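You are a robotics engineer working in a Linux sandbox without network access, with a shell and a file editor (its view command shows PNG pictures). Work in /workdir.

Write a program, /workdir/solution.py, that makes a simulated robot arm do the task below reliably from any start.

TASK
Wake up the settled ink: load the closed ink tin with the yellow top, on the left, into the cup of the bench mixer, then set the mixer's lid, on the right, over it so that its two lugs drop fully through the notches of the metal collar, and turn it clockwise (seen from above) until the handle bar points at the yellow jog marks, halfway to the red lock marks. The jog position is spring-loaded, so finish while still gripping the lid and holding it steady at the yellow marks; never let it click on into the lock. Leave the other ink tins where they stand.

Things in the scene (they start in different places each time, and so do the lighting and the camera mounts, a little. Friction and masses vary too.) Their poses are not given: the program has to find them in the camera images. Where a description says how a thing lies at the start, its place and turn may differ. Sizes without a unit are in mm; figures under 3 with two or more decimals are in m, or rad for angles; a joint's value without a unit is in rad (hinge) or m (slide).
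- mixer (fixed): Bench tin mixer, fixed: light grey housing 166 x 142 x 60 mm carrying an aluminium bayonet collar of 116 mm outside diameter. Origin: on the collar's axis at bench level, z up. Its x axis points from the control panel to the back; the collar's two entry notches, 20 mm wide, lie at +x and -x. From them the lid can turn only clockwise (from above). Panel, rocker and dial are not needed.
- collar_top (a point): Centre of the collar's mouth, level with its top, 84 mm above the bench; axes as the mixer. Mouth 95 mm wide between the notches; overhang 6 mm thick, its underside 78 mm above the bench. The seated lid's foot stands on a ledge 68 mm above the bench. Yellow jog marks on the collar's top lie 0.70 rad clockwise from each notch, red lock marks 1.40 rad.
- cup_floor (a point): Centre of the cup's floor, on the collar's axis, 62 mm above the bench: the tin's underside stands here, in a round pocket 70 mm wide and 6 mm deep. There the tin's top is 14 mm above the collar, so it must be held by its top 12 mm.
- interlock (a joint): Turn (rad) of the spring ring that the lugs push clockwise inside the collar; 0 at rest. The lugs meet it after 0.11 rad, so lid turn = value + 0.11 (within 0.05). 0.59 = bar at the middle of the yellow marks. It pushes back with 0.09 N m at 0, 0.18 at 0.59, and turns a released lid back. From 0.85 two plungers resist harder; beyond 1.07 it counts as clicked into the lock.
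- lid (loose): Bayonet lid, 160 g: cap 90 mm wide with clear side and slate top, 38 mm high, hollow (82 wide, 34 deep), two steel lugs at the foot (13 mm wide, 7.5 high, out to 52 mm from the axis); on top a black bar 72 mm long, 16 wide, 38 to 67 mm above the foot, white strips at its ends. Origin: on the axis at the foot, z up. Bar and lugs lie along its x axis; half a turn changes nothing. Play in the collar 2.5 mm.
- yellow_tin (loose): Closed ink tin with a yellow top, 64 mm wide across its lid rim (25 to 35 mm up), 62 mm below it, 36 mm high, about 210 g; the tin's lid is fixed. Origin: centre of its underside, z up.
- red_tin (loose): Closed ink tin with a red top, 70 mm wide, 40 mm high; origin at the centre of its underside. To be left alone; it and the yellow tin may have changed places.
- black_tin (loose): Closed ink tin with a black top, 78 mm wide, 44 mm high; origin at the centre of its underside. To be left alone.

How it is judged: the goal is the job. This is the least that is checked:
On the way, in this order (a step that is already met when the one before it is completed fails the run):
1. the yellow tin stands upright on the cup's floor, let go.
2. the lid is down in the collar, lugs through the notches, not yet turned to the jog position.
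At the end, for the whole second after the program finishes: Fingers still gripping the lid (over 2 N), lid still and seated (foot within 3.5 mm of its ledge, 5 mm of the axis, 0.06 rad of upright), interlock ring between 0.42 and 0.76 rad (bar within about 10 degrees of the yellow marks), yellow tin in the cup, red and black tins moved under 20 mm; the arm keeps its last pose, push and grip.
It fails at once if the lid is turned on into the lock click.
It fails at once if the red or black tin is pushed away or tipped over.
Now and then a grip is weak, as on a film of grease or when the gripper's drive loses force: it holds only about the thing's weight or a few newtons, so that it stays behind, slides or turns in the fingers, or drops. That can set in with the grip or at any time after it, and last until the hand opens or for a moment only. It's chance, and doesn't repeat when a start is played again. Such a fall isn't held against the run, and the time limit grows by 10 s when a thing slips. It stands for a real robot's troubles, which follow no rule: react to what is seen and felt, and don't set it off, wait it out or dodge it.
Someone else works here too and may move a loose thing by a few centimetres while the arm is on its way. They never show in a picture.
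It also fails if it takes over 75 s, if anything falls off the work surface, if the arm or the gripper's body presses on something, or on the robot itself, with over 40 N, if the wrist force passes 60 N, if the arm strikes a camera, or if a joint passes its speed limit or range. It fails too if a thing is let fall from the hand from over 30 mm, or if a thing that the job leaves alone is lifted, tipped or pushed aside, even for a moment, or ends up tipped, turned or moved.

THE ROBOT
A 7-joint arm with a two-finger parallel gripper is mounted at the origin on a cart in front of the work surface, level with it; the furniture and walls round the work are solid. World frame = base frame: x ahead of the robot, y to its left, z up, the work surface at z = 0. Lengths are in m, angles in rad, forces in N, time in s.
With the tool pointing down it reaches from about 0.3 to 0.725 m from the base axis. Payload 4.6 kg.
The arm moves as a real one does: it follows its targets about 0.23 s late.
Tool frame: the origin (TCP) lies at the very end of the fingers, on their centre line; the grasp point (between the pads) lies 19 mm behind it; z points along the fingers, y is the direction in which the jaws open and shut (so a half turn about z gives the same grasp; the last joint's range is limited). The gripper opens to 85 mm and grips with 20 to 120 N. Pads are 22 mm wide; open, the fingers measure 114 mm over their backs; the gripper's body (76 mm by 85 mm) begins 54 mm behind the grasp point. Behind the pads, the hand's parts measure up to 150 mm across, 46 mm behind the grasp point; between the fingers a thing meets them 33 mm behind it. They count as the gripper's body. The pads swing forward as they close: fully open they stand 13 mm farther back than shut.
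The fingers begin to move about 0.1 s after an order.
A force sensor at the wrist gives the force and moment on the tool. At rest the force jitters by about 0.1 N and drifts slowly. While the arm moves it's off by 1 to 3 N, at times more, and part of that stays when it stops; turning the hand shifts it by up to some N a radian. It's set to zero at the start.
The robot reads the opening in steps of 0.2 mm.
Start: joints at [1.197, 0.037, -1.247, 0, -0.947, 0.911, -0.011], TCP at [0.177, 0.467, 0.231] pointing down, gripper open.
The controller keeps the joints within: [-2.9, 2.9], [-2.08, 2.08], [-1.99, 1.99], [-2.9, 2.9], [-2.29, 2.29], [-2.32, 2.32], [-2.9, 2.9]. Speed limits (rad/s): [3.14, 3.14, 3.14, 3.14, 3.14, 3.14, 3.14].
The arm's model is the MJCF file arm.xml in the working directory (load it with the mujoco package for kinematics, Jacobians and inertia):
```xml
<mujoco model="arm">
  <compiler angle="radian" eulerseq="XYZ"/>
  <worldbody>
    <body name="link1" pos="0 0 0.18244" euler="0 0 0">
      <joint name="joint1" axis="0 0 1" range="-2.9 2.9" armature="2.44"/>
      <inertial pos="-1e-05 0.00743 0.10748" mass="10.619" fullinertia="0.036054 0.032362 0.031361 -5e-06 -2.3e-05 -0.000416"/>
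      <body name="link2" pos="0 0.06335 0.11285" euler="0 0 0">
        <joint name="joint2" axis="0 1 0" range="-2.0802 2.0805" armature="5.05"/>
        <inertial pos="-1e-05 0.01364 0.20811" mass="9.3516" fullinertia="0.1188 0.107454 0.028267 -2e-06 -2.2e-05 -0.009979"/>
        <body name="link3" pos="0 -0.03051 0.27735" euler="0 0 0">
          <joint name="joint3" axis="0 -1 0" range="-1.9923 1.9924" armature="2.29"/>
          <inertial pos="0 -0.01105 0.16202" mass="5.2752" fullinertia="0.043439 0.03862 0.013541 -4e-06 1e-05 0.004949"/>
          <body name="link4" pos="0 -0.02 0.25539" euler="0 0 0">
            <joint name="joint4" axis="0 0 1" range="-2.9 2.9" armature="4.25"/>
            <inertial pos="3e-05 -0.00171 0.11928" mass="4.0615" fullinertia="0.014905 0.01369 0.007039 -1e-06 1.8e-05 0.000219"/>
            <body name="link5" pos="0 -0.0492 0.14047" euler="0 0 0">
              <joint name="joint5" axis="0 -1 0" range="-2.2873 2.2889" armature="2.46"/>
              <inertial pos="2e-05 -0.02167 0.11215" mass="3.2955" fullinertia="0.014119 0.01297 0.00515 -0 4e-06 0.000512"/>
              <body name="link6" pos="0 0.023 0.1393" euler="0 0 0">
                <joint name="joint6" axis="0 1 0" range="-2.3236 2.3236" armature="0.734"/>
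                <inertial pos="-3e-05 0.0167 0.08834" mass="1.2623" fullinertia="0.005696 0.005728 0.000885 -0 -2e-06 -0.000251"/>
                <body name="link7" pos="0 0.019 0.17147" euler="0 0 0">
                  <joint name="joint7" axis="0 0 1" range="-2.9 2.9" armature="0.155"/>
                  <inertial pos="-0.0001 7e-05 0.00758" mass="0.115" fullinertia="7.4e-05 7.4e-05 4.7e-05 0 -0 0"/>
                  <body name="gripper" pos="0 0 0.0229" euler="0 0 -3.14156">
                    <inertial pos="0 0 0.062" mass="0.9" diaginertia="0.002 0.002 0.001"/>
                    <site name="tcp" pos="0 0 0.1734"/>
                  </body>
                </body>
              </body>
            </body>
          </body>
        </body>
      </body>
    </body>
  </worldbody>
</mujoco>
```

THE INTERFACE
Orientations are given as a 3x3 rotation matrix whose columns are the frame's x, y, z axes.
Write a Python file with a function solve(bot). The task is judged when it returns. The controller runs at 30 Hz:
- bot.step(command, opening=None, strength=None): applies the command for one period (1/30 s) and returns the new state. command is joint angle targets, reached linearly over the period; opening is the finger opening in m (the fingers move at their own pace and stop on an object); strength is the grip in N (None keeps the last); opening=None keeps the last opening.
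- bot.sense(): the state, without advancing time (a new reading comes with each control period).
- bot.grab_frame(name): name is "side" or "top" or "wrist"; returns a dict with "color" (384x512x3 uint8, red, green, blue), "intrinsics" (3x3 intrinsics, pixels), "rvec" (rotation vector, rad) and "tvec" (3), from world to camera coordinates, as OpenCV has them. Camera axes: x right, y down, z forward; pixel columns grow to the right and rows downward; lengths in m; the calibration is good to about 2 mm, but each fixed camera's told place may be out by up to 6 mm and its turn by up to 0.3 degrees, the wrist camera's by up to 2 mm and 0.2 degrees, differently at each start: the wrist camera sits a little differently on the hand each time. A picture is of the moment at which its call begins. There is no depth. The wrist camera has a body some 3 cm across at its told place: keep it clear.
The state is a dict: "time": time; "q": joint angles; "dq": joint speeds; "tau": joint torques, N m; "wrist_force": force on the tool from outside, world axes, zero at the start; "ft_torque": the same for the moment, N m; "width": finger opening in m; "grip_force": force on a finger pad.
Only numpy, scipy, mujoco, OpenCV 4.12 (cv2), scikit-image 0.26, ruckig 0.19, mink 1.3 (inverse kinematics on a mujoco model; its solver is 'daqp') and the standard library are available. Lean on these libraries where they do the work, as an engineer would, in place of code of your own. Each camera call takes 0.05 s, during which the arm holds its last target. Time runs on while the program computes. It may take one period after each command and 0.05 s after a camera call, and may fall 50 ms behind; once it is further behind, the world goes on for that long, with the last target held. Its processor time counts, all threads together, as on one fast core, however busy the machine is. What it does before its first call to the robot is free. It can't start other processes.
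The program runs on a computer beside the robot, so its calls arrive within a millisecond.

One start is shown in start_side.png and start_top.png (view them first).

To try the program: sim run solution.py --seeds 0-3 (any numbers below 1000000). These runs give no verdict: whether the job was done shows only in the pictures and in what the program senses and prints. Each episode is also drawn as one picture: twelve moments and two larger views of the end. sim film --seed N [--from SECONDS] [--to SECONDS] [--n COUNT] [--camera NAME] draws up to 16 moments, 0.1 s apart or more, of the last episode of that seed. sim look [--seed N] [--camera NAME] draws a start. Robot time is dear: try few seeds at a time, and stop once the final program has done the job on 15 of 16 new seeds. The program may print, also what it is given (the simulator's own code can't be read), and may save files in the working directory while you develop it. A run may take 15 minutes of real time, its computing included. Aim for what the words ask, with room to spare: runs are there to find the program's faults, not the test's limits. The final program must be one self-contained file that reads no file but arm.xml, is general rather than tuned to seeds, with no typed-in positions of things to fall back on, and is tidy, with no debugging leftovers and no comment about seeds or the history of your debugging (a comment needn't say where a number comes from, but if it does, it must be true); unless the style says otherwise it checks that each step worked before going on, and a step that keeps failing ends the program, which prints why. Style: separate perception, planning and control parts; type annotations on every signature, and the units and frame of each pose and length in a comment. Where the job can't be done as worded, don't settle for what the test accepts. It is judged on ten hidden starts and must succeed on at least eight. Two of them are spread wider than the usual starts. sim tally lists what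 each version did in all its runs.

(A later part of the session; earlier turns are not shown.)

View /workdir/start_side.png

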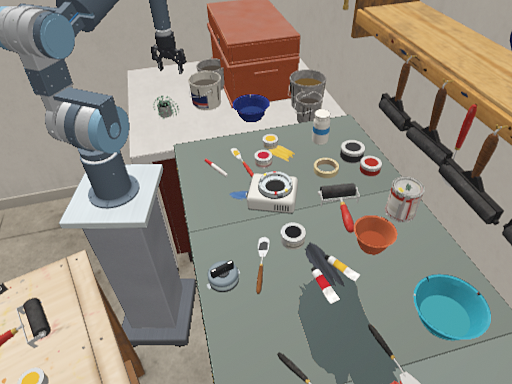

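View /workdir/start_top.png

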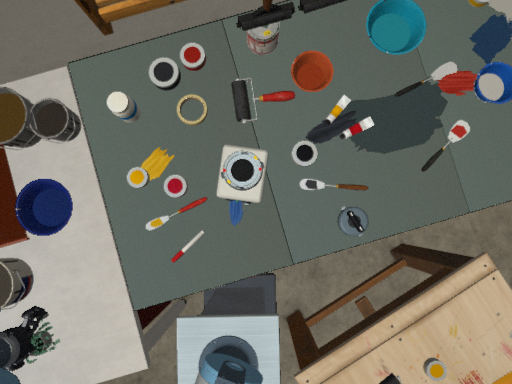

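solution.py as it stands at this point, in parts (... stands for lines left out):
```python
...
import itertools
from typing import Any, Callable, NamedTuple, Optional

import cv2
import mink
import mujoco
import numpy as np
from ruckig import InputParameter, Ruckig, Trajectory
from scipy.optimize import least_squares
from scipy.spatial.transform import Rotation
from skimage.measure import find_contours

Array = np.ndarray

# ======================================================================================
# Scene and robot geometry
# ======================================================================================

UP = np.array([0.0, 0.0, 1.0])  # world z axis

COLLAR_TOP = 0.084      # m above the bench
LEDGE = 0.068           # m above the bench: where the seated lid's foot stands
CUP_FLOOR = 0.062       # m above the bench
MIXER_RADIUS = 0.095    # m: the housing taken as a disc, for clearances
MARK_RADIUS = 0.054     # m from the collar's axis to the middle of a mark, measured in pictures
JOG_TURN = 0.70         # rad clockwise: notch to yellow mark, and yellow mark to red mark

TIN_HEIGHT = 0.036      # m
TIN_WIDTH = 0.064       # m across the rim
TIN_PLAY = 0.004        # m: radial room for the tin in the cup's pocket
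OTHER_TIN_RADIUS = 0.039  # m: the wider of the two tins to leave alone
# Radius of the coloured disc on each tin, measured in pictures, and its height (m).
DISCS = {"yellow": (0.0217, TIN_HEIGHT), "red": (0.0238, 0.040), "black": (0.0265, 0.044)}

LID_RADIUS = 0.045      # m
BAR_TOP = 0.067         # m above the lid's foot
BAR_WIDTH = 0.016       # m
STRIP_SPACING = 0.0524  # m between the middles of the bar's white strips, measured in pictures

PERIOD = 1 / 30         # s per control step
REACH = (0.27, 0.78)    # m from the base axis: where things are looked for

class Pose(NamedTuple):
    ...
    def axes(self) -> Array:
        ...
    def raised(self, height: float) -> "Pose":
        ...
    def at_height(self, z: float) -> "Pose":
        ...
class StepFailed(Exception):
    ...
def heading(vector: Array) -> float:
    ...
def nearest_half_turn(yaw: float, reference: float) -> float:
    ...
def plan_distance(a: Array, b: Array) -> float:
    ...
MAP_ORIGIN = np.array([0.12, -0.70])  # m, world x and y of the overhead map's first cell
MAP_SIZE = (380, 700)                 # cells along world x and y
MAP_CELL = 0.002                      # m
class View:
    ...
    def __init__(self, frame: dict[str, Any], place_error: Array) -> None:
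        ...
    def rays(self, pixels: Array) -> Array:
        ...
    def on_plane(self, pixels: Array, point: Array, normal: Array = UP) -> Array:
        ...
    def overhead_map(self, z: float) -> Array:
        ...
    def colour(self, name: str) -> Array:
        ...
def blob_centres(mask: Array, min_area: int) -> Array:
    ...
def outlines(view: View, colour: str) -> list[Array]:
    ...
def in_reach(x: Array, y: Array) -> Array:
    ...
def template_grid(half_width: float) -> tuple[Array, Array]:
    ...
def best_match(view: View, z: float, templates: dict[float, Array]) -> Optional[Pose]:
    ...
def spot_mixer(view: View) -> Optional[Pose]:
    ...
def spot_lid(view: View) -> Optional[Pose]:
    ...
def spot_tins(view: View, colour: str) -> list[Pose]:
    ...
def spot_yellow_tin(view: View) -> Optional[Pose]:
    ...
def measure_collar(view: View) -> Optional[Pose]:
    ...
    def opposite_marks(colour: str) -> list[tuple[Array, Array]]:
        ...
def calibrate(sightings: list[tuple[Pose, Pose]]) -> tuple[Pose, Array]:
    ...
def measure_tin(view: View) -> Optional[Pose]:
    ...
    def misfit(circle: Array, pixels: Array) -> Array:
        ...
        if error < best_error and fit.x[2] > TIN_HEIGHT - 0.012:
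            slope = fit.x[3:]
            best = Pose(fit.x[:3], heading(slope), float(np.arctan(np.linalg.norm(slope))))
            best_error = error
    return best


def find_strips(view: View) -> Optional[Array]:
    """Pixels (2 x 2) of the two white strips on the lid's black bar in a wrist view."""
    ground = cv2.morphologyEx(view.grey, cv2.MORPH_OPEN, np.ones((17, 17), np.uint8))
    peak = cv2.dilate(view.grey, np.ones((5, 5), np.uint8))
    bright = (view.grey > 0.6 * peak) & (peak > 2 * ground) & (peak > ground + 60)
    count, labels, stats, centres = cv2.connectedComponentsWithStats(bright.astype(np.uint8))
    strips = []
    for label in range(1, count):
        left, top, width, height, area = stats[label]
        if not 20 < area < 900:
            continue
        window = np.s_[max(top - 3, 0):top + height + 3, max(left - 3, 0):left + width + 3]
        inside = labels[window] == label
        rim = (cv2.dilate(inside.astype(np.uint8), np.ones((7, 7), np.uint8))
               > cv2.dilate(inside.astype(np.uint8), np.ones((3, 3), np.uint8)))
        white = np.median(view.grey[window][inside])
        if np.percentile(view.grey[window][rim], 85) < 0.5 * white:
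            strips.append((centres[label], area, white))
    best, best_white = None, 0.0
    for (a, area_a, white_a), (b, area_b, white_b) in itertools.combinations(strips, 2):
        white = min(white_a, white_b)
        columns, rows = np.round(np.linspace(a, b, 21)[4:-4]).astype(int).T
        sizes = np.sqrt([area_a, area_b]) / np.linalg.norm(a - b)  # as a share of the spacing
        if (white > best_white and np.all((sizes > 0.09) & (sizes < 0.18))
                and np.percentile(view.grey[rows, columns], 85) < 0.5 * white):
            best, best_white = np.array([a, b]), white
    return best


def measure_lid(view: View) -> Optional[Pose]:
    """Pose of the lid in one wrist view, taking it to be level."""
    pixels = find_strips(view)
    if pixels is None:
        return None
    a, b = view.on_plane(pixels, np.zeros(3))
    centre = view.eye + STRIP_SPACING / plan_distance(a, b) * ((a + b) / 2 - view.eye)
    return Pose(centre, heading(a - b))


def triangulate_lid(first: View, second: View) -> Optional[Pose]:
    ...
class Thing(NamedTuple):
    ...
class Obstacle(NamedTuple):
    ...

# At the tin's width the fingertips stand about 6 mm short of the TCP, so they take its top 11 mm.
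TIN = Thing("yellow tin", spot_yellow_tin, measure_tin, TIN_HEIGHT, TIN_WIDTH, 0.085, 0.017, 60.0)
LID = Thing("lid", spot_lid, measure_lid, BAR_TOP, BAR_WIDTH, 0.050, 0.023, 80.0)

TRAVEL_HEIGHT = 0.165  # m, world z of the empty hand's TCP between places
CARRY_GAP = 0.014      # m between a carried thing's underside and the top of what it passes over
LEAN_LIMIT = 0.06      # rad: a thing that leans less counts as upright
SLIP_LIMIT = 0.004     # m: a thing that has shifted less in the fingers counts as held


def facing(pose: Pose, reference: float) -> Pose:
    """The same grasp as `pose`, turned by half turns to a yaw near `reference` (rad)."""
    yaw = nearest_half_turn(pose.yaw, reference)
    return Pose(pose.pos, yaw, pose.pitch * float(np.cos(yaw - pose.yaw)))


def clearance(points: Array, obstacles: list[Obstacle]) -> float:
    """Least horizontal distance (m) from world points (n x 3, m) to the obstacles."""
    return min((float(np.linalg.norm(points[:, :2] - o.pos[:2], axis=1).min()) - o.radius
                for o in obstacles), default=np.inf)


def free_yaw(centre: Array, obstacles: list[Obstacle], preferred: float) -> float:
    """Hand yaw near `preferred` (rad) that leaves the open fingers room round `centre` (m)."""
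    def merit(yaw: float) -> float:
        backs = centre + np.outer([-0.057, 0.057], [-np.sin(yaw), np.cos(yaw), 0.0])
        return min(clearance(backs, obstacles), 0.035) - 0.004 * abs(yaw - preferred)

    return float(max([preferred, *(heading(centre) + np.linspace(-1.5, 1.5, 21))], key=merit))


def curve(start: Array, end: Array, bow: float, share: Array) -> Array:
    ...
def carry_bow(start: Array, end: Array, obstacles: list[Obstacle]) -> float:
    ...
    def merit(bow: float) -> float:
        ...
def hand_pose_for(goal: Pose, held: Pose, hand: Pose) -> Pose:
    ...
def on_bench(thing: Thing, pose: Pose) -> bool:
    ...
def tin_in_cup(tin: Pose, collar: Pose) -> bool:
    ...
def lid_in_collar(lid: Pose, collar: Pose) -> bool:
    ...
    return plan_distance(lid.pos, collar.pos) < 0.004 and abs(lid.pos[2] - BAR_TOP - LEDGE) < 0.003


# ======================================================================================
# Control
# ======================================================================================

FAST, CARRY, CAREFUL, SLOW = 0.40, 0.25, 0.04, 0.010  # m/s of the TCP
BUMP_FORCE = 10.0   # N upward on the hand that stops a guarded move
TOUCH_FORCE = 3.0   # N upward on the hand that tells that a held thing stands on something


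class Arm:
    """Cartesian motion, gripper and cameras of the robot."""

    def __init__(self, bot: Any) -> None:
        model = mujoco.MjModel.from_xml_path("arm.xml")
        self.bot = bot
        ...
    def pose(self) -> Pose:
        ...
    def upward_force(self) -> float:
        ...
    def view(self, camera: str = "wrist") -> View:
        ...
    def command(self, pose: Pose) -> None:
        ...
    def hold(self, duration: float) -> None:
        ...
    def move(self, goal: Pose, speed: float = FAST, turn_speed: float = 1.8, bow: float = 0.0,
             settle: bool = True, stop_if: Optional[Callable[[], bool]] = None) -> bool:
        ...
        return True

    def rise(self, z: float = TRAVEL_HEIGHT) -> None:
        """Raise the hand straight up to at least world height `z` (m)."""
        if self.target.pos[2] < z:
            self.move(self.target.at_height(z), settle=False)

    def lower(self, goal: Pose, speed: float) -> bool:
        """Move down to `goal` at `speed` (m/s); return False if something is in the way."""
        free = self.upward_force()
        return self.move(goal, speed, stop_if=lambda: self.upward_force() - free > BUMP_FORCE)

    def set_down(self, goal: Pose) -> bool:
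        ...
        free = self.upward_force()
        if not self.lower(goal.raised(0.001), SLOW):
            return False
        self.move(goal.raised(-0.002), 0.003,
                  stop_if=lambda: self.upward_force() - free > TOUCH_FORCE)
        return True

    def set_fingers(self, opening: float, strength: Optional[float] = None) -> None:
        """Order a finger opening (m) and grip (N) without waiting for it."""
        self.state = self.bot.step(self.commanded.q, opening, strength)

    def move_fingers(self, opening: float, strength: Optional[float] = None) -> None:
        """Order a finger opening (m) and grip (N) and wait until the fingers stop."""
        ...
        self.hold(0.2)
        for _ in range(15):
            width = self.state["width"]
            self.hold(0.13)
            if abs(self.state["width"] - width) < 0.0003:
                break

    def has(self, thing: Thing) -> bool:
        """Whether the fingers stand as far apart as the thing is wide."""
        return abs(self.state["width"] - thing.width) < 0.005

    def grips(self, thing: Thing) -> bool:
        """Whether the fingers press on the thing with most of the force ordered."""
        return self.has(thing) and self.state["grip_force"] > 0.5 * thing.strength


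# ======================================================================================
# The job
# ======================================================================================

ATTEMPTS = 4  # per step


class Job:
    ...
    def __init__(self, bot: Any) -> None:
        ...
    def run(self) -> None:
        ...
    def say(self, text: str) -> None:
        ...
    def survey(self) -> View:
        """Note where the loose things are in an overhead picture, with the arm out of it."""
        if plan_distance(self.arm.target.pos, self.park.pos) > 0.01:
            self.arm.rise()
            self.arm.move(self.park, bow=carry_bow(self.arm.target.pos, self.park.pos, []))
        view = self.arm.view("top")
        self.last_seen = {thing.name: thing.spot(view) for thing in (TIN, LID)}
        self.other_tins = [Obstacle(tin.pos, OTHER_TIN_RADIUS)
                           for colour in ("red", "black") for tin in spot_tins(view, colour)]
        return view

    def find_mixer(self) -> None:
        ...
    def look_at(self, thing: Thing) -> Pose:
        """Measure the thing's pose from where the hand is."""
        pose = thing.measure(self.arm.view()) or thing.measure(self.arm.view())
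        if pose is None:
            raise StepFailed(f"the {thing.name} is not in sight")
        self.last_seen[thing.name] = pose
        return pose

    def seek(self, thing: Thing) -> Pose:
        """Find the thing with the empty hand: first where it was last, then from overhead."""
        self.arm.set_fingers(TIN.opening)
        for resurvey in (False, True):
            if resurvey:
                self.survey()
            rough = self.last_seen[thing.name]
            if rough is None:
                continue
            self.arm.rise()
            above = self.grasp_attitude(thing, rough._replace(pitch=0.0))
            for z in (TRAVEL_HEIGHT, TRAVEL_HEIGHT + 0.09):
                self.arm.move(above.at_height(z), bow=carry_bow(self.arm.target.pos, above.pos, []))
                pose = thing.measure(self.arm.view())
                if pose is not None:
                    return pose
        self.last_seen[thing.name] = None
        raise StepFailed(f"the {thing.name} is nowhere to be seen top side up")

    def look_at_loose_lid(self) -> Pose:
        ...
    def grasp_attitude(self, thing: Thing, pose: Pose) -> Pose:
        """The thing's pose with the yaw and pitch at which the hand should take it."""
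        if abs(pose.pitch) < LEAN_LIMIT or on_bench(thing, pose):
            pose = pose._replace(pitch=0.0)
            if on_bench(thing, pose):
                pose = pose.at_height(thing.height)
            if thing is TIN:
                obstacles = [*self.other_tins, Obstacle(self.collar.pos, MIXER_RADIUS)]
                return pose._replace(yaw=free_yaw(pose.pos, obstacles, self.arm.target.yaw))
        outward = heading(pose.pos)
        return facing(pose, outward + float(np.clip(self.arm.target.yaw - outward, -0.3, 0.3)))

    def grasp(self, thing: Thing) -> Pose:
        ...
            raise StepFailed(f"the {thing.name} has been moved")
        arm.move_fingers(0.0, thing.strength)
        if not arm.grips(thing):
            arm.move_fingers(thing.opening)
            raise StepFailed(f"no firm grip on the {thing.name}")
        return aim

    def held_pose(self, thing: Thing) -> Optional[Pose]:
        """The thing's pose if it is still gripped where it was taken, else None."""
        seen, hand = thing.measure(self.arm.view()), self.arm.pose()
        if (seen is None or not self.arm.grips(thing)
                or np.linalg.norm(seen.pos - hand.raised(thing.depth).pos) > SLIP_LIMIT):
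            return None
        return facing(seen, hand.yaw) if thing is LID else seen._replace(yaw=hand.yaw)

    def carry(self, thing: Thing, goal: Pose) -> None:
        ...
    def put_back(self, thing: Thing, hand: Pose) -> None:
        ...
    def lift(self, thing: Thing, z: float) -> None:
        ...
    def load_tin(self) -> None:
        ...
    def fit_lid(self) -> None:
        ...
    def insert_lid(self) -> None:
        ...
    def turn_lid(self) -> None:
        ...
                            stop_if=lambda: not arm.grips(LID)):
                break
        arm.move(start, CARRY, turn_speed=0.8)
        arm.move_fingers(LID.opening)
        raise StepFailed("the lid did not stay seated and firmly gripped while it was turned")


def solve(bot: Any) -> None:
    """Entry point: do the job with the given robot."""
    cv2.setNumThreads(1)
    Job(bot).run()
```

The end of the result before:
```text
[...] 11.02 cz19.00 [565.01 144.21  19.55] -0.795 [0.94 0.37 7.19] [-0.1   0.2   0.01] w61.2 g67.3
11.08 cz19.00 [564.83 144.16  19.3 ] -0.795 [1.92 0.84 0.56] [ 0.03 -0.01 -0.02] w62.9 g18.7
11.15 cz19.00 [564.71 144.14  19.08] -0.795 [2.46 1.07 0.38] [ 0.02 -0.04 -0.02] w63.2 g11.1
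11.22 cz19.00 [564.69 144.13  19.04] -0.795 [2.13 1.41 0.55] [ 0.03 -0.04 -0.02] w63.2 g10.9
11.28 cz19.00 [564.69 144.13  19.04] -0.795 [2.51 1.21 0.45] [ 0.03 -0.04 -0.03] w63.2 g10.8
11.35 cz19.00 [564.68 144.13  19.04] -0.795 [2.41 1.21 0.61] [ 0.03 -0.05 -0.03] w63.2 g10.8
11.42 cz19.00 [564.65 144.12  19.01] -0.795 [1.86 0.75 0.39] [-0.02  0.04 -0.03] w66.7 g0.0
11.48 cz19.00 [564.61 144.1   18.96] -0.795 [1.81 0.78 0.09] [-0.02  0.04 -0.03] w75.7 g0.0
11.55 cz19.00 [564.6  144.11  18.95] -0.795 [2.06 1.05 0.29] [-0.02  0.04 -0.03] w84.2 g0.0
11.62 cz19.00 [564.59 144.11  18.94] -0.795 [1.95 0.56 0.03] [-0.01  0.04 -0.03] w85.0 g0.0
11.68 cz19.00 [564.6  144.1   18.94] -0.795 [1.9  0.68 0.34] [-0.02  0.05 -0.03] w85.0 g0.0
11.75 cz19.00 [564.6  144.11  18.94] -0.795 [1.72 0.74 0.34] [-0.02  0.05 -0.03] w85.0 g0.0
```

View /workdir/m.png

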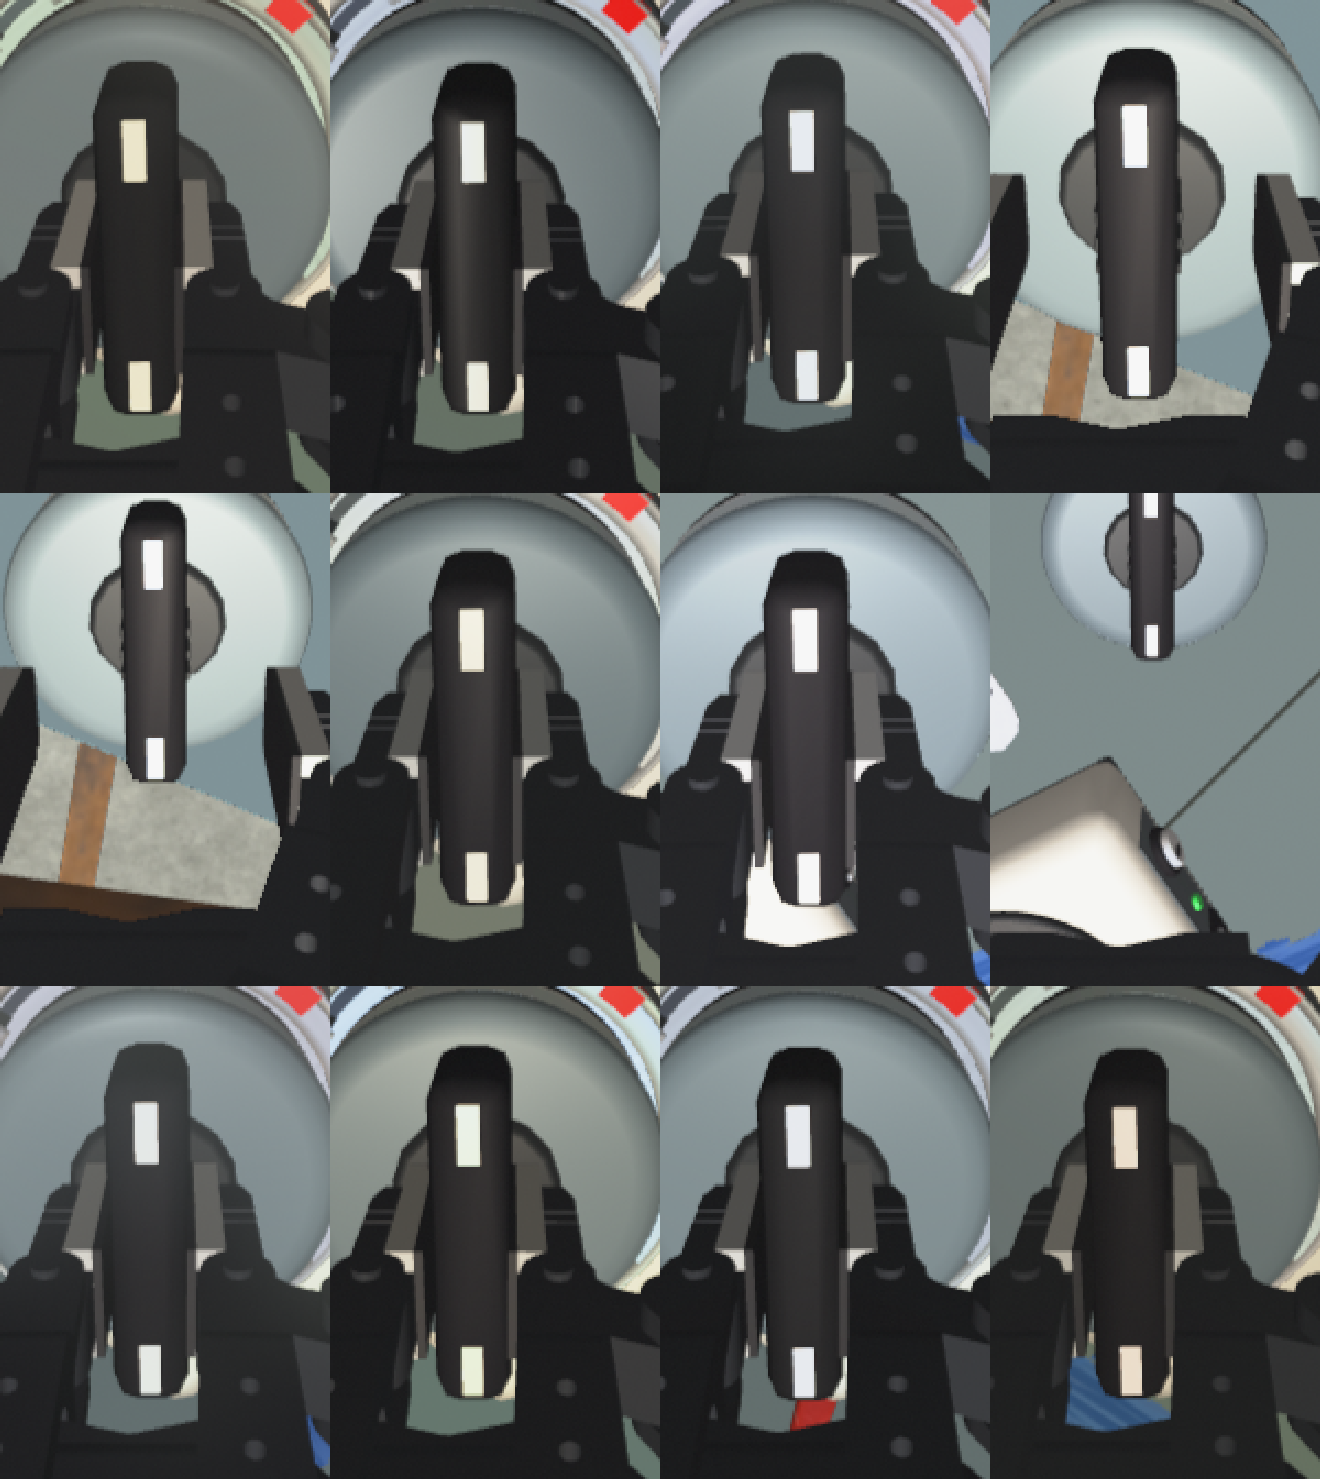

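```bash
cd /workdir; cat > ed.py <<'E'
s=open('solution.py').read()
def rep(a,b):
    global s
    assert s.count(a)==1,(s.count(a),a); s=s.replace(a,b)
def between(a,b,new):
    global s
    i=s.index(a); j=s.index(b,i); s=s[:i]+new+s[j:]
between('def find_strips','def measure_lid','''def flanked_streaks(grey: Array, across: Array) -> list[tuple[Array, float, float]]:
    """Bright oblong patches with dark on both sides along the unit image direction `across`,
    each as its centre (pixels), area (pixels) and brightness."""
    reach = 16  # pixels: more than a strip's width when the lid is in the hand
    ray = np.zeros((2 * reach + 1, 2 * reach + 1), np.uint8)
    cv2.line(ray, (reach, reach), np.round(reach * (1 + across)).astype(int).tolist(), 1)
    flanks = np.maximum(cv2.erode(grey, ray), cv2.erode(grey, cv2.flip(ray, -1)))
    peak = cv2.dilate(grey, np.ones((5, 5), np.uint8))
    bright = (grey > 0.6 * peak) & (peak > 2 * flanks) & (peak > flanks + 60)
    streaks = []
    for patch in regionprops(cv2.connectedComponents(bright.astype(np.uint8))[1], grey):
        if 20 < patch.area < 900:
            pixels = patch.coords[:, ::-1]
            if 1.3 < np.std(pixels @ [-across[1], across[0]]) / (np.std(pixels @ across) + 0.1) < 4:
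                streaks.append((pixels.mean(axis=0), patch.area, patch.intensity_mean))
    return streaks


def find_strips(view: View) -> Optional[Array]:
    """Pixels (2 x 2) of the two white strips on the lid's black bar in a wrist view."""
    best, best_white = None, 0.0
    for angle in np.linspace(0, np.pi, 6, endpoint=False):
        across = np.array([np.cos(angle), np.sin(angle)])
        for (a, area_a, white_a), (b, area_b, white_b) in itertools.combinations(
                flanked_streaks(view.grey, across), 2):
            white, spacing = min(white_a, white_b), np.linalg.norm(a - b)
            sizes = np.sqrt([area_a, area_b]) / spacing
            columns, rows = np.round(np.linspace(a, b, 21)[4:-4]).astype(int).T
            if (white > best_white and abs((a - b) @ across) < 0.28 * spacing
                    and np.all((sizes > 0.10) & (sizes < 0.19))
                    and view.grey[rows, columns].max() < 0.6 * white):
                best, best_white = np.array([a, b]), white
    return best


''')
rep('import find_contours','import find_contours, regionprops')
rep('MIXER_RADIUS = 0.095    # m: the housing taken as a disc, for clearances\n',
    'HOUSING = (-0.095, 0.071, 0.071)  # m, mixer frame: front x, back x and half width\n')
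rep('LID_RADIUS = 0.045      # m\n','')
rep('def free_yaw(','''def housing_walls(collar: Pose) -> list[Obstacle]:
    """The sides of the mixer's housing, as a row of thin posts."""
    front, back, side = HOUSING
    corners = np.array([[front, -side, 0], [back, -side, 0], [back, side, 0], [front, side, 0]])
    posts = np.linspace(corners, np.roll(corners, 1, axis=0), 12).reshape(-1, 3)  # m, mixer frame
    return [Obstacle(collar.pos + collar.axes() @ post, 0.003) for post in posts]


def free_yaw(''')
rep('Obstacle(self.collar.pos, MIXER_RADIUS)]','*housing_walls(self.collar)]')
rep('SLIP_LIMIT = 0.004     # m: a thing that has shifted less in the fingers counts as held',
    'SLIP_LIMIT = 0.003     # m: a thing that has shifted less in the fingers has not slipped')
rep('LEAN_LIMIT = 0.06      # rad: a thing that leans less counts as upright\n',
    'LEAN_LIMIT = 0.06      # rad: a thing that leans less counts as upright\nMAX_PITCH = 0.6        # rad: the most that the hand leans to take a leaning thing\n')
rep('0.40, 0.25, 0.04, 0.010','0.40, 0.25, 0.03, 0.012')
rep('BUMP_FORCE = 10.0 ','BUMP_FORCE = 8.0  ')
rep('stands on something\n','stands on something\nJAM_MOMENT = 1.0    # N m about the vertical that stops the turning of the lid\n')
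between('    def lower(','    def set_fingers','''    def lower(self, goal: Pose, speed: float, force: float = BUMP_FORCE) -> bool:
        """Move down to `goal` at `speed` (m/s); stop and return False on meeting `force` (N)."""
        free = self.upward_force()
        return self.move(goal, speed, stop_if=lambda: self.upward_force() - free > force)

    def set_down(self, goal: Pose) -> None:
        """Lower the held thing until it meets something, as it should with the hand at `goal`."""
        if self.lower(goal.raised(0.0015), SLOW):
            self.lower(goal.raised(-0.002), 0.003, TOUCH_FORCE)

''')
between('    def has(','# ======','''    def has(self, thing: Thing) -> bool:
        """Whether the thing still keeps the fingers apart."""
        return self.state["width"] > thing.width - 0.006

    def grips(self, thing: Thing) -> bool:
        """Whether the fingers lie flat on the thing and press with most of the force ordered."""
        return (self.has(thing) and self.state["width"] < thing.width + 0.003
                and self.state["grip_force"] > 0.5 * thing.strength)


''')
rep('''        self.other_tins = [Obstacle(tin.pos, OTHER_TIN_RADIUS)
                           for colour in ("red", "black") for tin in spot_tins(view, colour)]
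        return view
''','''        self.note_other_tins(view)
        return view

    def note_other_tins(self, view: View) -> None:
        """Add the red and black tins in the picture to the places to keep away from."""
        self.other_tins += [Obstacle(tin.pos, OTHER_TIN_RADIUS)
                            for colour in ("red", "black") for tin in spot_tins(view, colour)]
''')
rep('''        self.arm.set_fingers(TIN.opening)
        for resurvey''','''        for resurvey''')
rep('''            self.arm.rise()
            above''','''            self.arm.rise()
            self.arm.set_fingers(TIN.opening)
            above''')
rep('''                pose = thing.measure(self.arm.view())
                if pose is not None:
''','''                view = self.arm.view()
                pose = thing.measure(view)
                if pose is not None:
                    self.note_other_tins(view)
''')
rep('''        outward = heading(pose.pos)
''','''        if abs(pose.pitch) > MAX_PITCH:
            raise StepFailed(f"the {thing.name} leans too far to be picked up")
        outward = heading(pose.pos)
''')
between('    def held_pose','def solve(','''    def held_pose(self, thing: Thing, sag: float = SLIP_LIMIT) -> Optional[Pose]:
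        """The thing's pose if it hangs straight in the fingers and has slid down by less than
        `sag` (m), else None."""
        seen, hand = thing.measure(self.arm.view()), self.arm.pose()
        if seen is None or not self.arm.has(thing):
            return None
        taken = hand.raised(thing.depth).pos  # m, world
        if plan_distance(seen.pos, taken) > SLIP_LIMIT or abs(seen.pos[2] - taken[2]) > sag:
            return None
        return facing(seen, hand.yaw) if thing is LID else seen._replace(yaw=hand.yaw)

    def let_go(self, thing: Thing) -> None:
        """Open the fingers and remember where the thing was left."""
        self.last_seen[thing.name] = self.arm.pose()
        self.arm.move_fingers(thing.opening)

    def carry(self, thing: Thing, goal: Pose) -> None:
        """Move the hand with the thing to `goal`, going round the other tins."""
        arm = self.arm
        far = plan_distance(arm.target.pos, goal.pos) > 0.05
        bow = carry_bow(arm.target.pos, goal.pos, self.other_tins) if far else 0.0
        if not arm.move(goal, CARRY, bow=bow, stop_if=lambda: not arm.has(thing)):
            self.let_go(thing)
            raise StepFailed(f"the {thing.name} slipped out of the fingers")

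    def stand(self, thing: Thing, hand: Pose) -> None:
        """Lower the thing onto the support that it should meet with the hand at `hand`.
        The fast part ends with the fingertips too high to strike it, should it drop."""
        self.carry(thing, hand.at_height(hand.pos[2] + thing.depth + 0.002))
        self.arm.set_down(hand)

    def put_back(self, thing: Thing, hand: Pose) -> None:
        """Stand the thing where it was gripped with the hand at `hand`, and let go."""
        if plan_distance(hand.pos, self.arm.target.pos) > 0.001:
            self.carry(thing, hand.at_height(self.arm.target.pos[2]))
        self.stand(thing, hand)
        self.let_go(thing)

    def lift(self, thing: Thing, z: float) -> None:
        """Lift the gripped thing until the TCP is at world height `z` (m); check that it came."""
        arm = self.arm
        start = arm.target
        up = Pose(start.pos, start.yaw).at_height(max(z, start.pos[2] + 0.02))
        if (not arm.move(up, CARRY, stop_if=lambda: not arm.grips(thing))
                or self.held_pose(thing) is None):
            self.put_back(thing, start)
            raise StepFailed(f"the grip on the {thing.name} gave way as it was lifted")

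    # ---- the tin ----

    def load_tin(self) -> None:
        """Stand the yellow tin on the cup's floor and let go."""
        arm = self.arm
        over = COLLAR_TOP + CARRY_GAP + TIN.height - TIN.depth  # m, world z of the TCP
        self.grasp(TIN)
        self.lift(TIN, over)
        goal = Pose(self.collar.pos, arm.target.yaw).at_height(CUP_FLOOR + TIN.height)
        self.carry(TIN, goal.at_height(arm.target.pos[2]))
        held = self.held_pose(TIN, TIN.depth) or arm.pose().raised(TIN.depth)
        self.stand(TIN, hand_pose_for(goal, held, arm.pose()))
        self.let_go(TIN)
        arm.move(goal.raised(0.035))
        if not tin_in_cup(self.look_at(TIN), self.collar):
            raise StepFailed("the tin does not stand flat in the cup")

    # ---- the lid ----

    def fit_lid(self) -> None:
        """Take the lid from wherever it is to the jog position, and keep hold of it."""
        if lid_in_collar(self.grasp(LID), self.collar):
            self.arm.set_down(self.arm.target)  # takes off the push that the closing pads left
        else:
            self.insert_lid()
        self.turn_lid()

    def insert_lid(self) -> None:
        """Bring the gripped lid over the tin and lower its lugs through the notches."""
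        arm = self.arm
        over = CUP_FLOOR + TIN.height + CARRY_GAP + LID.height - LID.depth  # m, world z of the TCP
        source = arm.target
        self.lift(LID, over)
        goal = facing(self.collar, heading(self.collar.pos)).at_height(LEDGE + LID.height)
        self.carry(LID, goal.at_height(arm.target.pos[2]))
        held = self.held_pose(LID, LID.depth)
        if held is None:
            self.put_back(LID, source)
            raise StepFailed("the lid shifted in the fingers as it was carried")
        self.stand(LID, hand_pose_for(goal, held, arm.pose()))
        held = self.held_pose(LID, LID.depth)
        if held is None or not lid_in_collar(held, self.collar):
            self.carry(LID, arm.target.at_height(over))
            self.put_back(LID, source)
            raise StepFailed("the lugs did not pass the notches")

    def turn_lid(self) -> None:
        """Turn the seated lid to the yellow marks and check that it stays there."""
        arm = self.arm
        start = arm.target.raised(0.0002)  # so that the foot does not drag on the ledge
        jog = nearest_half_turn(self.collar.yaw, start.yaw) - JOG_TURN  # rad, yaw of the bar

        def in_trouble() -> bool:
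            return not arm.grips(LID) or abs(arm.state["ft_torque"][2]) > JAM_MOMENT

        for _ in range(ATTEMPTS):
            lid = self.held_pose(LID, LID.depth / 3)
            arm.hold(PERIOD)
            if lid is None or not lid_in_collar(lid, self.collar) or in_trouble():
                break
            if abs(lid.yaw - jog) < 0.025:
                return
            goal = hand_pose_for(Pose(self.collar.pos, jog), lid, arm.pose())
            if abs(goal.yaw - jog) > 0.1:  # the bar has twisted in the fingers
                break
            if not arm.move(goal.at_height(start.pos[2]), turn_speed=0.6, stop_if=in_trouble):
                break
        arm.move(start, turn_speed=0.8)
        self.let_go(LID)
        raise StepFailed("the lid did not stay seated and firmly gripped for the turn")


''')
open('solution.py','w').write(s)
E
python ed.py; cat > t3.py <<'E'
from solution import *
import pickle,glob,time
cv2.setNumThreads(1)
np.set_printoptions(precision=1,suppress=True,linewidth=200)
for n in sorted(glob.glob('d/r*.pkl')):
    F,L=pickle.load(open(n,'rb')); o=[];T=[]
    for t,c,f in F[1:]:
        t0=time.time(); r=measure_lid(View(f,np.zeros(3))); T.append(time.time()-t0)
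        o.append('-' if r is None else f'{r.pos[2]*1e3:.1f}')
    print(n[-7:],' '.join(o),round(max(T),3))
F,L=pickle.load(open('d/p1.pkl','rb'))
print([measure_lid(View(f,np.zeros(3))) for f in F[1:]])
v=View(F[4],np.zeros(3)); c=measure_collar(v)
print((v.on_plane(np.array([[133,126],[313,68],[210,308]]),.056*UP)-c.pos)@c.axes()*1e3)
E
python t3.py
```

```text
869.pkl - - - - - - - - 67.2 67.8 68.5 178.8 179.5 135.2 136.3 0.027
541.pkl - 67.4 - - - - - - 64.1 66.6 67.0 178.6 179.1 135.1 135.8 0.021
697.pkl - - - - - - - - 63.5 65.4 65.8 176.9 177.5 134.1 134.3 0.023
825.pkl - - - - - - - - 64.5 66.2 66.0 62.7 65.7 65.5 64.0 66.1 65.8 62.8 65.9 65.5 65.9 65.8 0.016
555.pkl 217.0 - - - - - - - 66.5 67.8 68.3 179.3 179.7 136.0 136.7 0.021
694.pkl - 149.5 - - - - 125.4 134.5 68.1 68.9 69.2 183.5 69.7 68.5 69.1 184.0 67.7 68.4 68.7 183.9 67.6 67.9 68.8 184.4 0.025
819.pkl - - - - - - - - 68.1 67.8 68.0 179.2 180.2 135.3 135.3 0.018
782.pkl - - - - - - - - 67.3 67.8 68.0 178.5 66.2 67.1 68.3 178.4 179.7 136.1 136.2 0.022
514.pkl - - - - - - - - - - - 66.8 68.6 68.2 179.0 179.6 135.6 135.8 0.021
230.pkl - - - - - - - - - - - 65.9 66.6 66.2 178.0 179.0 135.1 134.1 0.021
[None, None, None, Pose(pos=array([ 0.4, -0.2,  0.1]), yaw=-1.1545041833323366, pitch=0.0), None, None, Pose(pos=array([ 0.4, -0.2,  0.1]), yaw=-1.1575100826888094, pitch=0.0), Pose(pos=array([ 0.4, -0.2,  0.1]), yaw=-1.1573575047158224, pitch=0.0)]
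[[ 73.7  63.9 -28.4]
 [ 72.3 -69.4 -28.4]
 [-89.3  63.8 -28.4]]
```

```bash
cd /workdir; sed -i 's/HOUSING = (-0.095, 0.071, 0.071)/HOUSING = (-0.091, 0.075, 0.071)/' solution.py; cat > t4.py <<'E'
from solution import *
import pickle,glob
I=[]
for n,ks in (('555',[1]),('694',[2,7,8,12]),('541',[2])):
    F,L=pickle.load(open(glob.glob(f'd/r*_{n}.pkl')[0],'rb'))
    for k in ks:
        v=View(F[k][2],np.zeros(3)); p=find_strips(v); i=v.rgb[...,::-1].copy(); print(p.round(1).tolist())
        for q in p: cv2.circle(i,tuple(q.round().astype(int).tolist()),4,(255,0,255),1)
        I.append(i)
        if k==12:
            print(flanked_streaks(v.grey,np.array([1.,0]))); np.set_printoptions(linewidth=250);print(v.grey[340:368,228:266:2].astype(int))
cv2.imwrite('m.png',np.vstack([np.hstack(I[k:k+3]) for k in (0,3)]))
E
python t4.py
```

View /workdir/m.png

```text
[[266.8, 270.3], [483.1, 296.3]]
[[342.3, 19.0], [318.4, 157.9]]
[[355.5, 13.6], [321.5, 151.4]]
[[346.4, 16.3], [315.7, 148.3]]
[[235.1, 227.6], [216.2, 337.1]]
[(array([235.11217949, 227.625     ]), np.float64(312.0), np.float32(240.8109)), (array([263.8238342 , 276.48704663]), np.float64(193.0), np.float32(134.3627)), (array([ 75.46534653, 297.11716172]), np.float64(606.0), np.float32(229.68152)), (array([216.23846154, 337.08461538]), np.float64(260.0), np.float32(239.08461)), (array([256.89285714, 326.35714286]), np.float64(28.0), np.float32(102.21429)), (array([237.14912281, 335.90350877]), np.float64(228.0), np.float32(236.94737)), (array([112.77777778, 349.05555556]), np.float64(36.0), np.float32(101.361115)), (array([105.14893617, 353.65957447]), np.float64(47.0), np.float32(102.510635)), (array([ 96.84782609, 359.2173913 ]), np.float64(46.0), np.float32(103.304344))]
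[[ 50  54 146 247 247 247 247 199  53  51  48  47  44  46  57  59  37  37  37]
 [ 51  53 146 247 247 247 247 201  52  50  47  47  45  56  59  58  37  37  37]
 [ 51  53 144 247 247 247 247 203  52  50  48  46  47  59  59  58  37  37  37]
 [ 50  53 142 247 247 247 247 205  52  51  48  46  51  59  59  58  37  37  37]
 [ 50  52 142 247 247 247 247 206  52  50  48  46  57  59  60  59  37  38  37]
 [ 49  51 142 247 247 247 247 207  52  48  46  45  59  59  60  58  38  37  36]
 [ 48  50 117 245 245 245 245 160  50  47  44  78  57  60  59  58  37  37  37]
 [184  47  69 180 179 179 180  71  48  55 113 125  81  60  60  59  37  36  37]
 [244 191 137 133 129 124 120 116 113 161 165 151 110  59  59  59  37  38  37]
 [247 245 238 234 229 224 219 213 202 210 186 161 131  60  59  59  37  37  38]
 [247 247 247 246 245 243 240 237 231 217 195 170 145  86  59  58  37  37  37]
 [247 247 247 246 245 244 241 238 233 223 203 179 153 117  60  59  38  37  37]
 [247 247 247 246 246 244 242 239 235 228 211 188 163 134  62  59  37  38  37]
 [247 247 247 247 246 245 243 241 237 231 218 197 172 146  91  58  37  37  36]
 [247 247 247 247 246 245 244 242 238 234 224 206 181 155 122  59  37  37  36]
 [247 247 247 247 246 246 244 242 240 236 229 213 190 164 137  65  38  38  37]
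 [247 247 247 247 247 246 245 243 241 237 232 219 199 173 147  99  37  38  37]
 [247 247 247 247 247 246 245 244 242 239 234 225 208 183 157 125  37  38  38]
 [247 247 247 247 247 246 246 245 243 240 236 230 215 192 167 135  37  37  37]
 [247 247 247 247 247 247 246 245 244 241 238 233 220 197 141 102  37  38  37]
 [247 247 247 247 247 247 246 246 244 242 239 219 174 145  79  37  38  37  36]
 [247 247 247 247 247 247 246 246 244 221 201 143  64  37  36  37  37  37  38]
 [247 247 247 247 247 247 246 230 208 118  69  37  38  37  38  37  37  37  37]
 [247 247 247 247 243 235 218 122  38  37  37  38  37  37  37  38  37  37  37]
 [247 247 236 228 175 123  37  37  37  38  37  37  38  36  37  37  37  37  37]
 [224 220 131  77  37  37  36  36  38  37  36  38  36  37  37  37  37  36  37]
 [ 37  37  37  37  37  38  38  37  37  36  37  38  37  37  37  37  37  38  38]
 [ 37  37  37  38  38  37  37  37  36  36  37  37  38  37  37  36  37  38  37]]
[[453.8, 285.6], [493.4, 323.9]]
```

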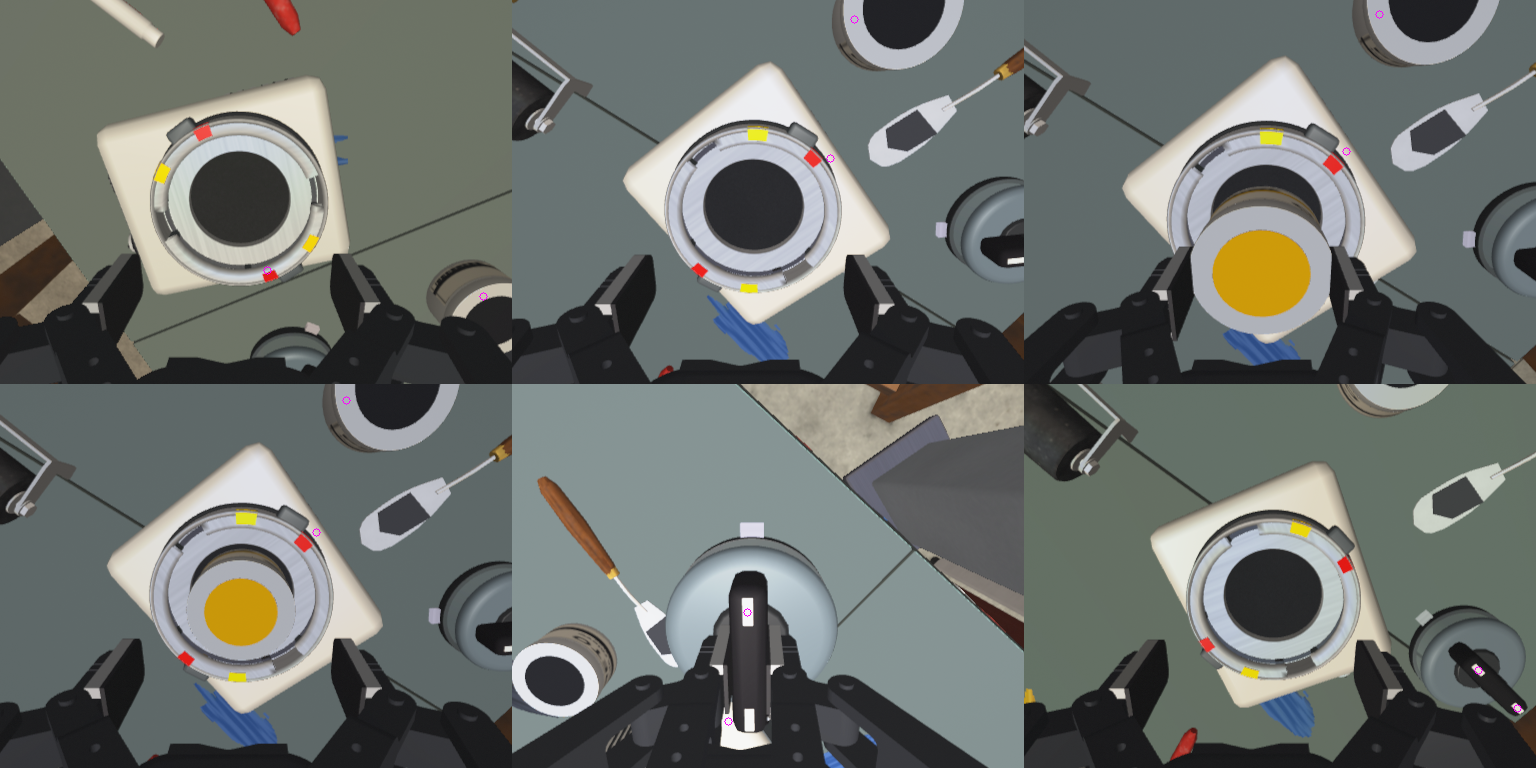

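```bash
cd /workdir; cat > ed2.py <<'E'
s=open('solution.py').read()
i=s.index('def find_strips'); j=s.index('def measure_lid')
s=s[:i]+'''def bar_shade(grey: Array, a: Array, b: Array) -> float:
    """Brightness of the lighter parts of what is the black bar if pixels a and b are its strips."""
    side = 0.09 * np.array([a[1] - b[1], b[0] - a[0]])  # between a strip and the bar's edge
    line = np.linspace(a, b, 21)
    columns, rows = np.vstack([line[4:-4], line + side, line - side]).T
    return float(np.percentile(map_coordinates(grey, [rows, columns], order=1, cval=255), 92))


def find_strips(view: View) -> Optional[Array]:
    """Pixels (2 x 2) of the two white strips on the lid's black bar in a wrist view."""
    best, best_shade = None, 0.48  # as a share of the strips' brightness
    for angle in np.linspace(0, np.pi, 6, endpoint=False):
        across = np.array([np.cos(angle), np.sin(angle)])
        for (a, area_a, white_a), (b, area_b, white_b) in itertools.combinations(
                flanked_streaks(view.grey, across), 2):
            spacing = np.linalg.norm(a - b)
            sizes = np.sqrt([area_a, area_b]) / spacing
            if abs((a - b) @ across) < 0.28 * spacing and np.all((sizes > 0.10) & (sizes < 0.19)):
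                shade = bar_shade(view.grey, a, b) / min(white_a, white_b)
                if shade < best_shade:
                    best, best_shade = np.array([a, b]), shade
    return best


'''+s[j:]
if 'import map_coordinates' not in s: s=s.replace('from scipy.optimize','from scipy.ndimage import map_coordinates\nfrom scipy.optimize')
open('solution.py','w').write(s)
E
grep -q "def bar_shade" solution.py || python ed2.py; cat > t3.py <<'E'
from solution import *
import pickle,glob,time
for n in sorted(glob.glob('d/r*.pkl')):
    F,L=pickle.load(open(n,'rb')); o=[]
    for t,c,f in F[1:]:
        v=View(f,np.zeros(3)); r=measure_lid(v); p=find_strips(v)
        o.append('-' if r is None else f'{r.pos[2]*1e3:.1f}({bar_shade(v.grey,*p)/v.grey[int(p[0,1]),int(p[0,0])]:.2f})')
    print(n[-7:],' '.join(o))
E
python t3.py
```

```text
869.pkl - - - - - - - - 67.2(0.25) 67.8(0.23) 68.5(0.20) 178.8(0.21) 179.5(0.19) 135.2(0.19) 136.3(0.18)
541.pkl - 67.4(0.15) - - - - - - 64.1(0.25) 66.6(0.23) 67.0(0.21) 178.6(0.22) 179.1(0.28) 135.1(0.27) 135.8(0.27)
697.pkl - - - - - - - - 63.5(0.31) 65.4(0.30) 65.8(0.29) 176.9(0.29) 177.5(0.27) 134.1(0.25) 134.3(0.23)
825.pkl - - - - - - - - 64.5(0.33) 66.2(0.32) 66.0(0.32) 62.7(0.33) 65.7(0.33) 65.5(0.33) 64.0(0.34) 66.1(0.33) 65.8(0.32) 62.8(0.33) 65.9(0.33) 65.5(0.33) 65.9(0.31) 65.8(0.31)
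555.pkl - - - - - - - - 66.5(0.28) 67.8(0.27) 68.3(0.26) 179.3(0.26) 179.7(0.25) 136.0(0.24) 136.7(0.24)
694.pkl - - - - - - - - 68.1(0.28) 68.9(0.26) 69.2(0.25) 180.4(0.26) 69.7(0.28) 68.5(0.26) 69.1(0.25) 179.7(0.26) 67.7(0.28) 68.4(0.26) 68.7(0.25) 179.9(0.26) 67.6(0.28) 67.9(0.26) 68.8(0.25) 180.4(0.26)
819.pkl - - - - - - - - 68.1(0.33) 67.8(0.32) 68.0(0.33) 179.2(0.31) 180.2(0.29) 135.3(0.27) 135.3(0.26)
782.pkl - - - - - - - - 67.3(0.23) 67.8(0.22) 68.0(0.22) 178.5(0.22) 66.2(0.23) 67.1(0.22) 68.3(0.22) 178.4(0.22) 179.7(0.21) 136.1(0.20) 136.2(0.21)
514.pkl - - - - - - - - - - - 66.8(0.28) 68.6(0.26) 68.2(0.25) 179.0(0.26) 179.6(0.23) 135.6(0.22) 135.8(0.22)
230.pkl - - - - - - - - - - - 65.9(0.22) 66.6(0.23) 66.2(0.23) 178.0(0.24) 179.0(0.20) 135.1(0.20) 134.1(0.17)
```

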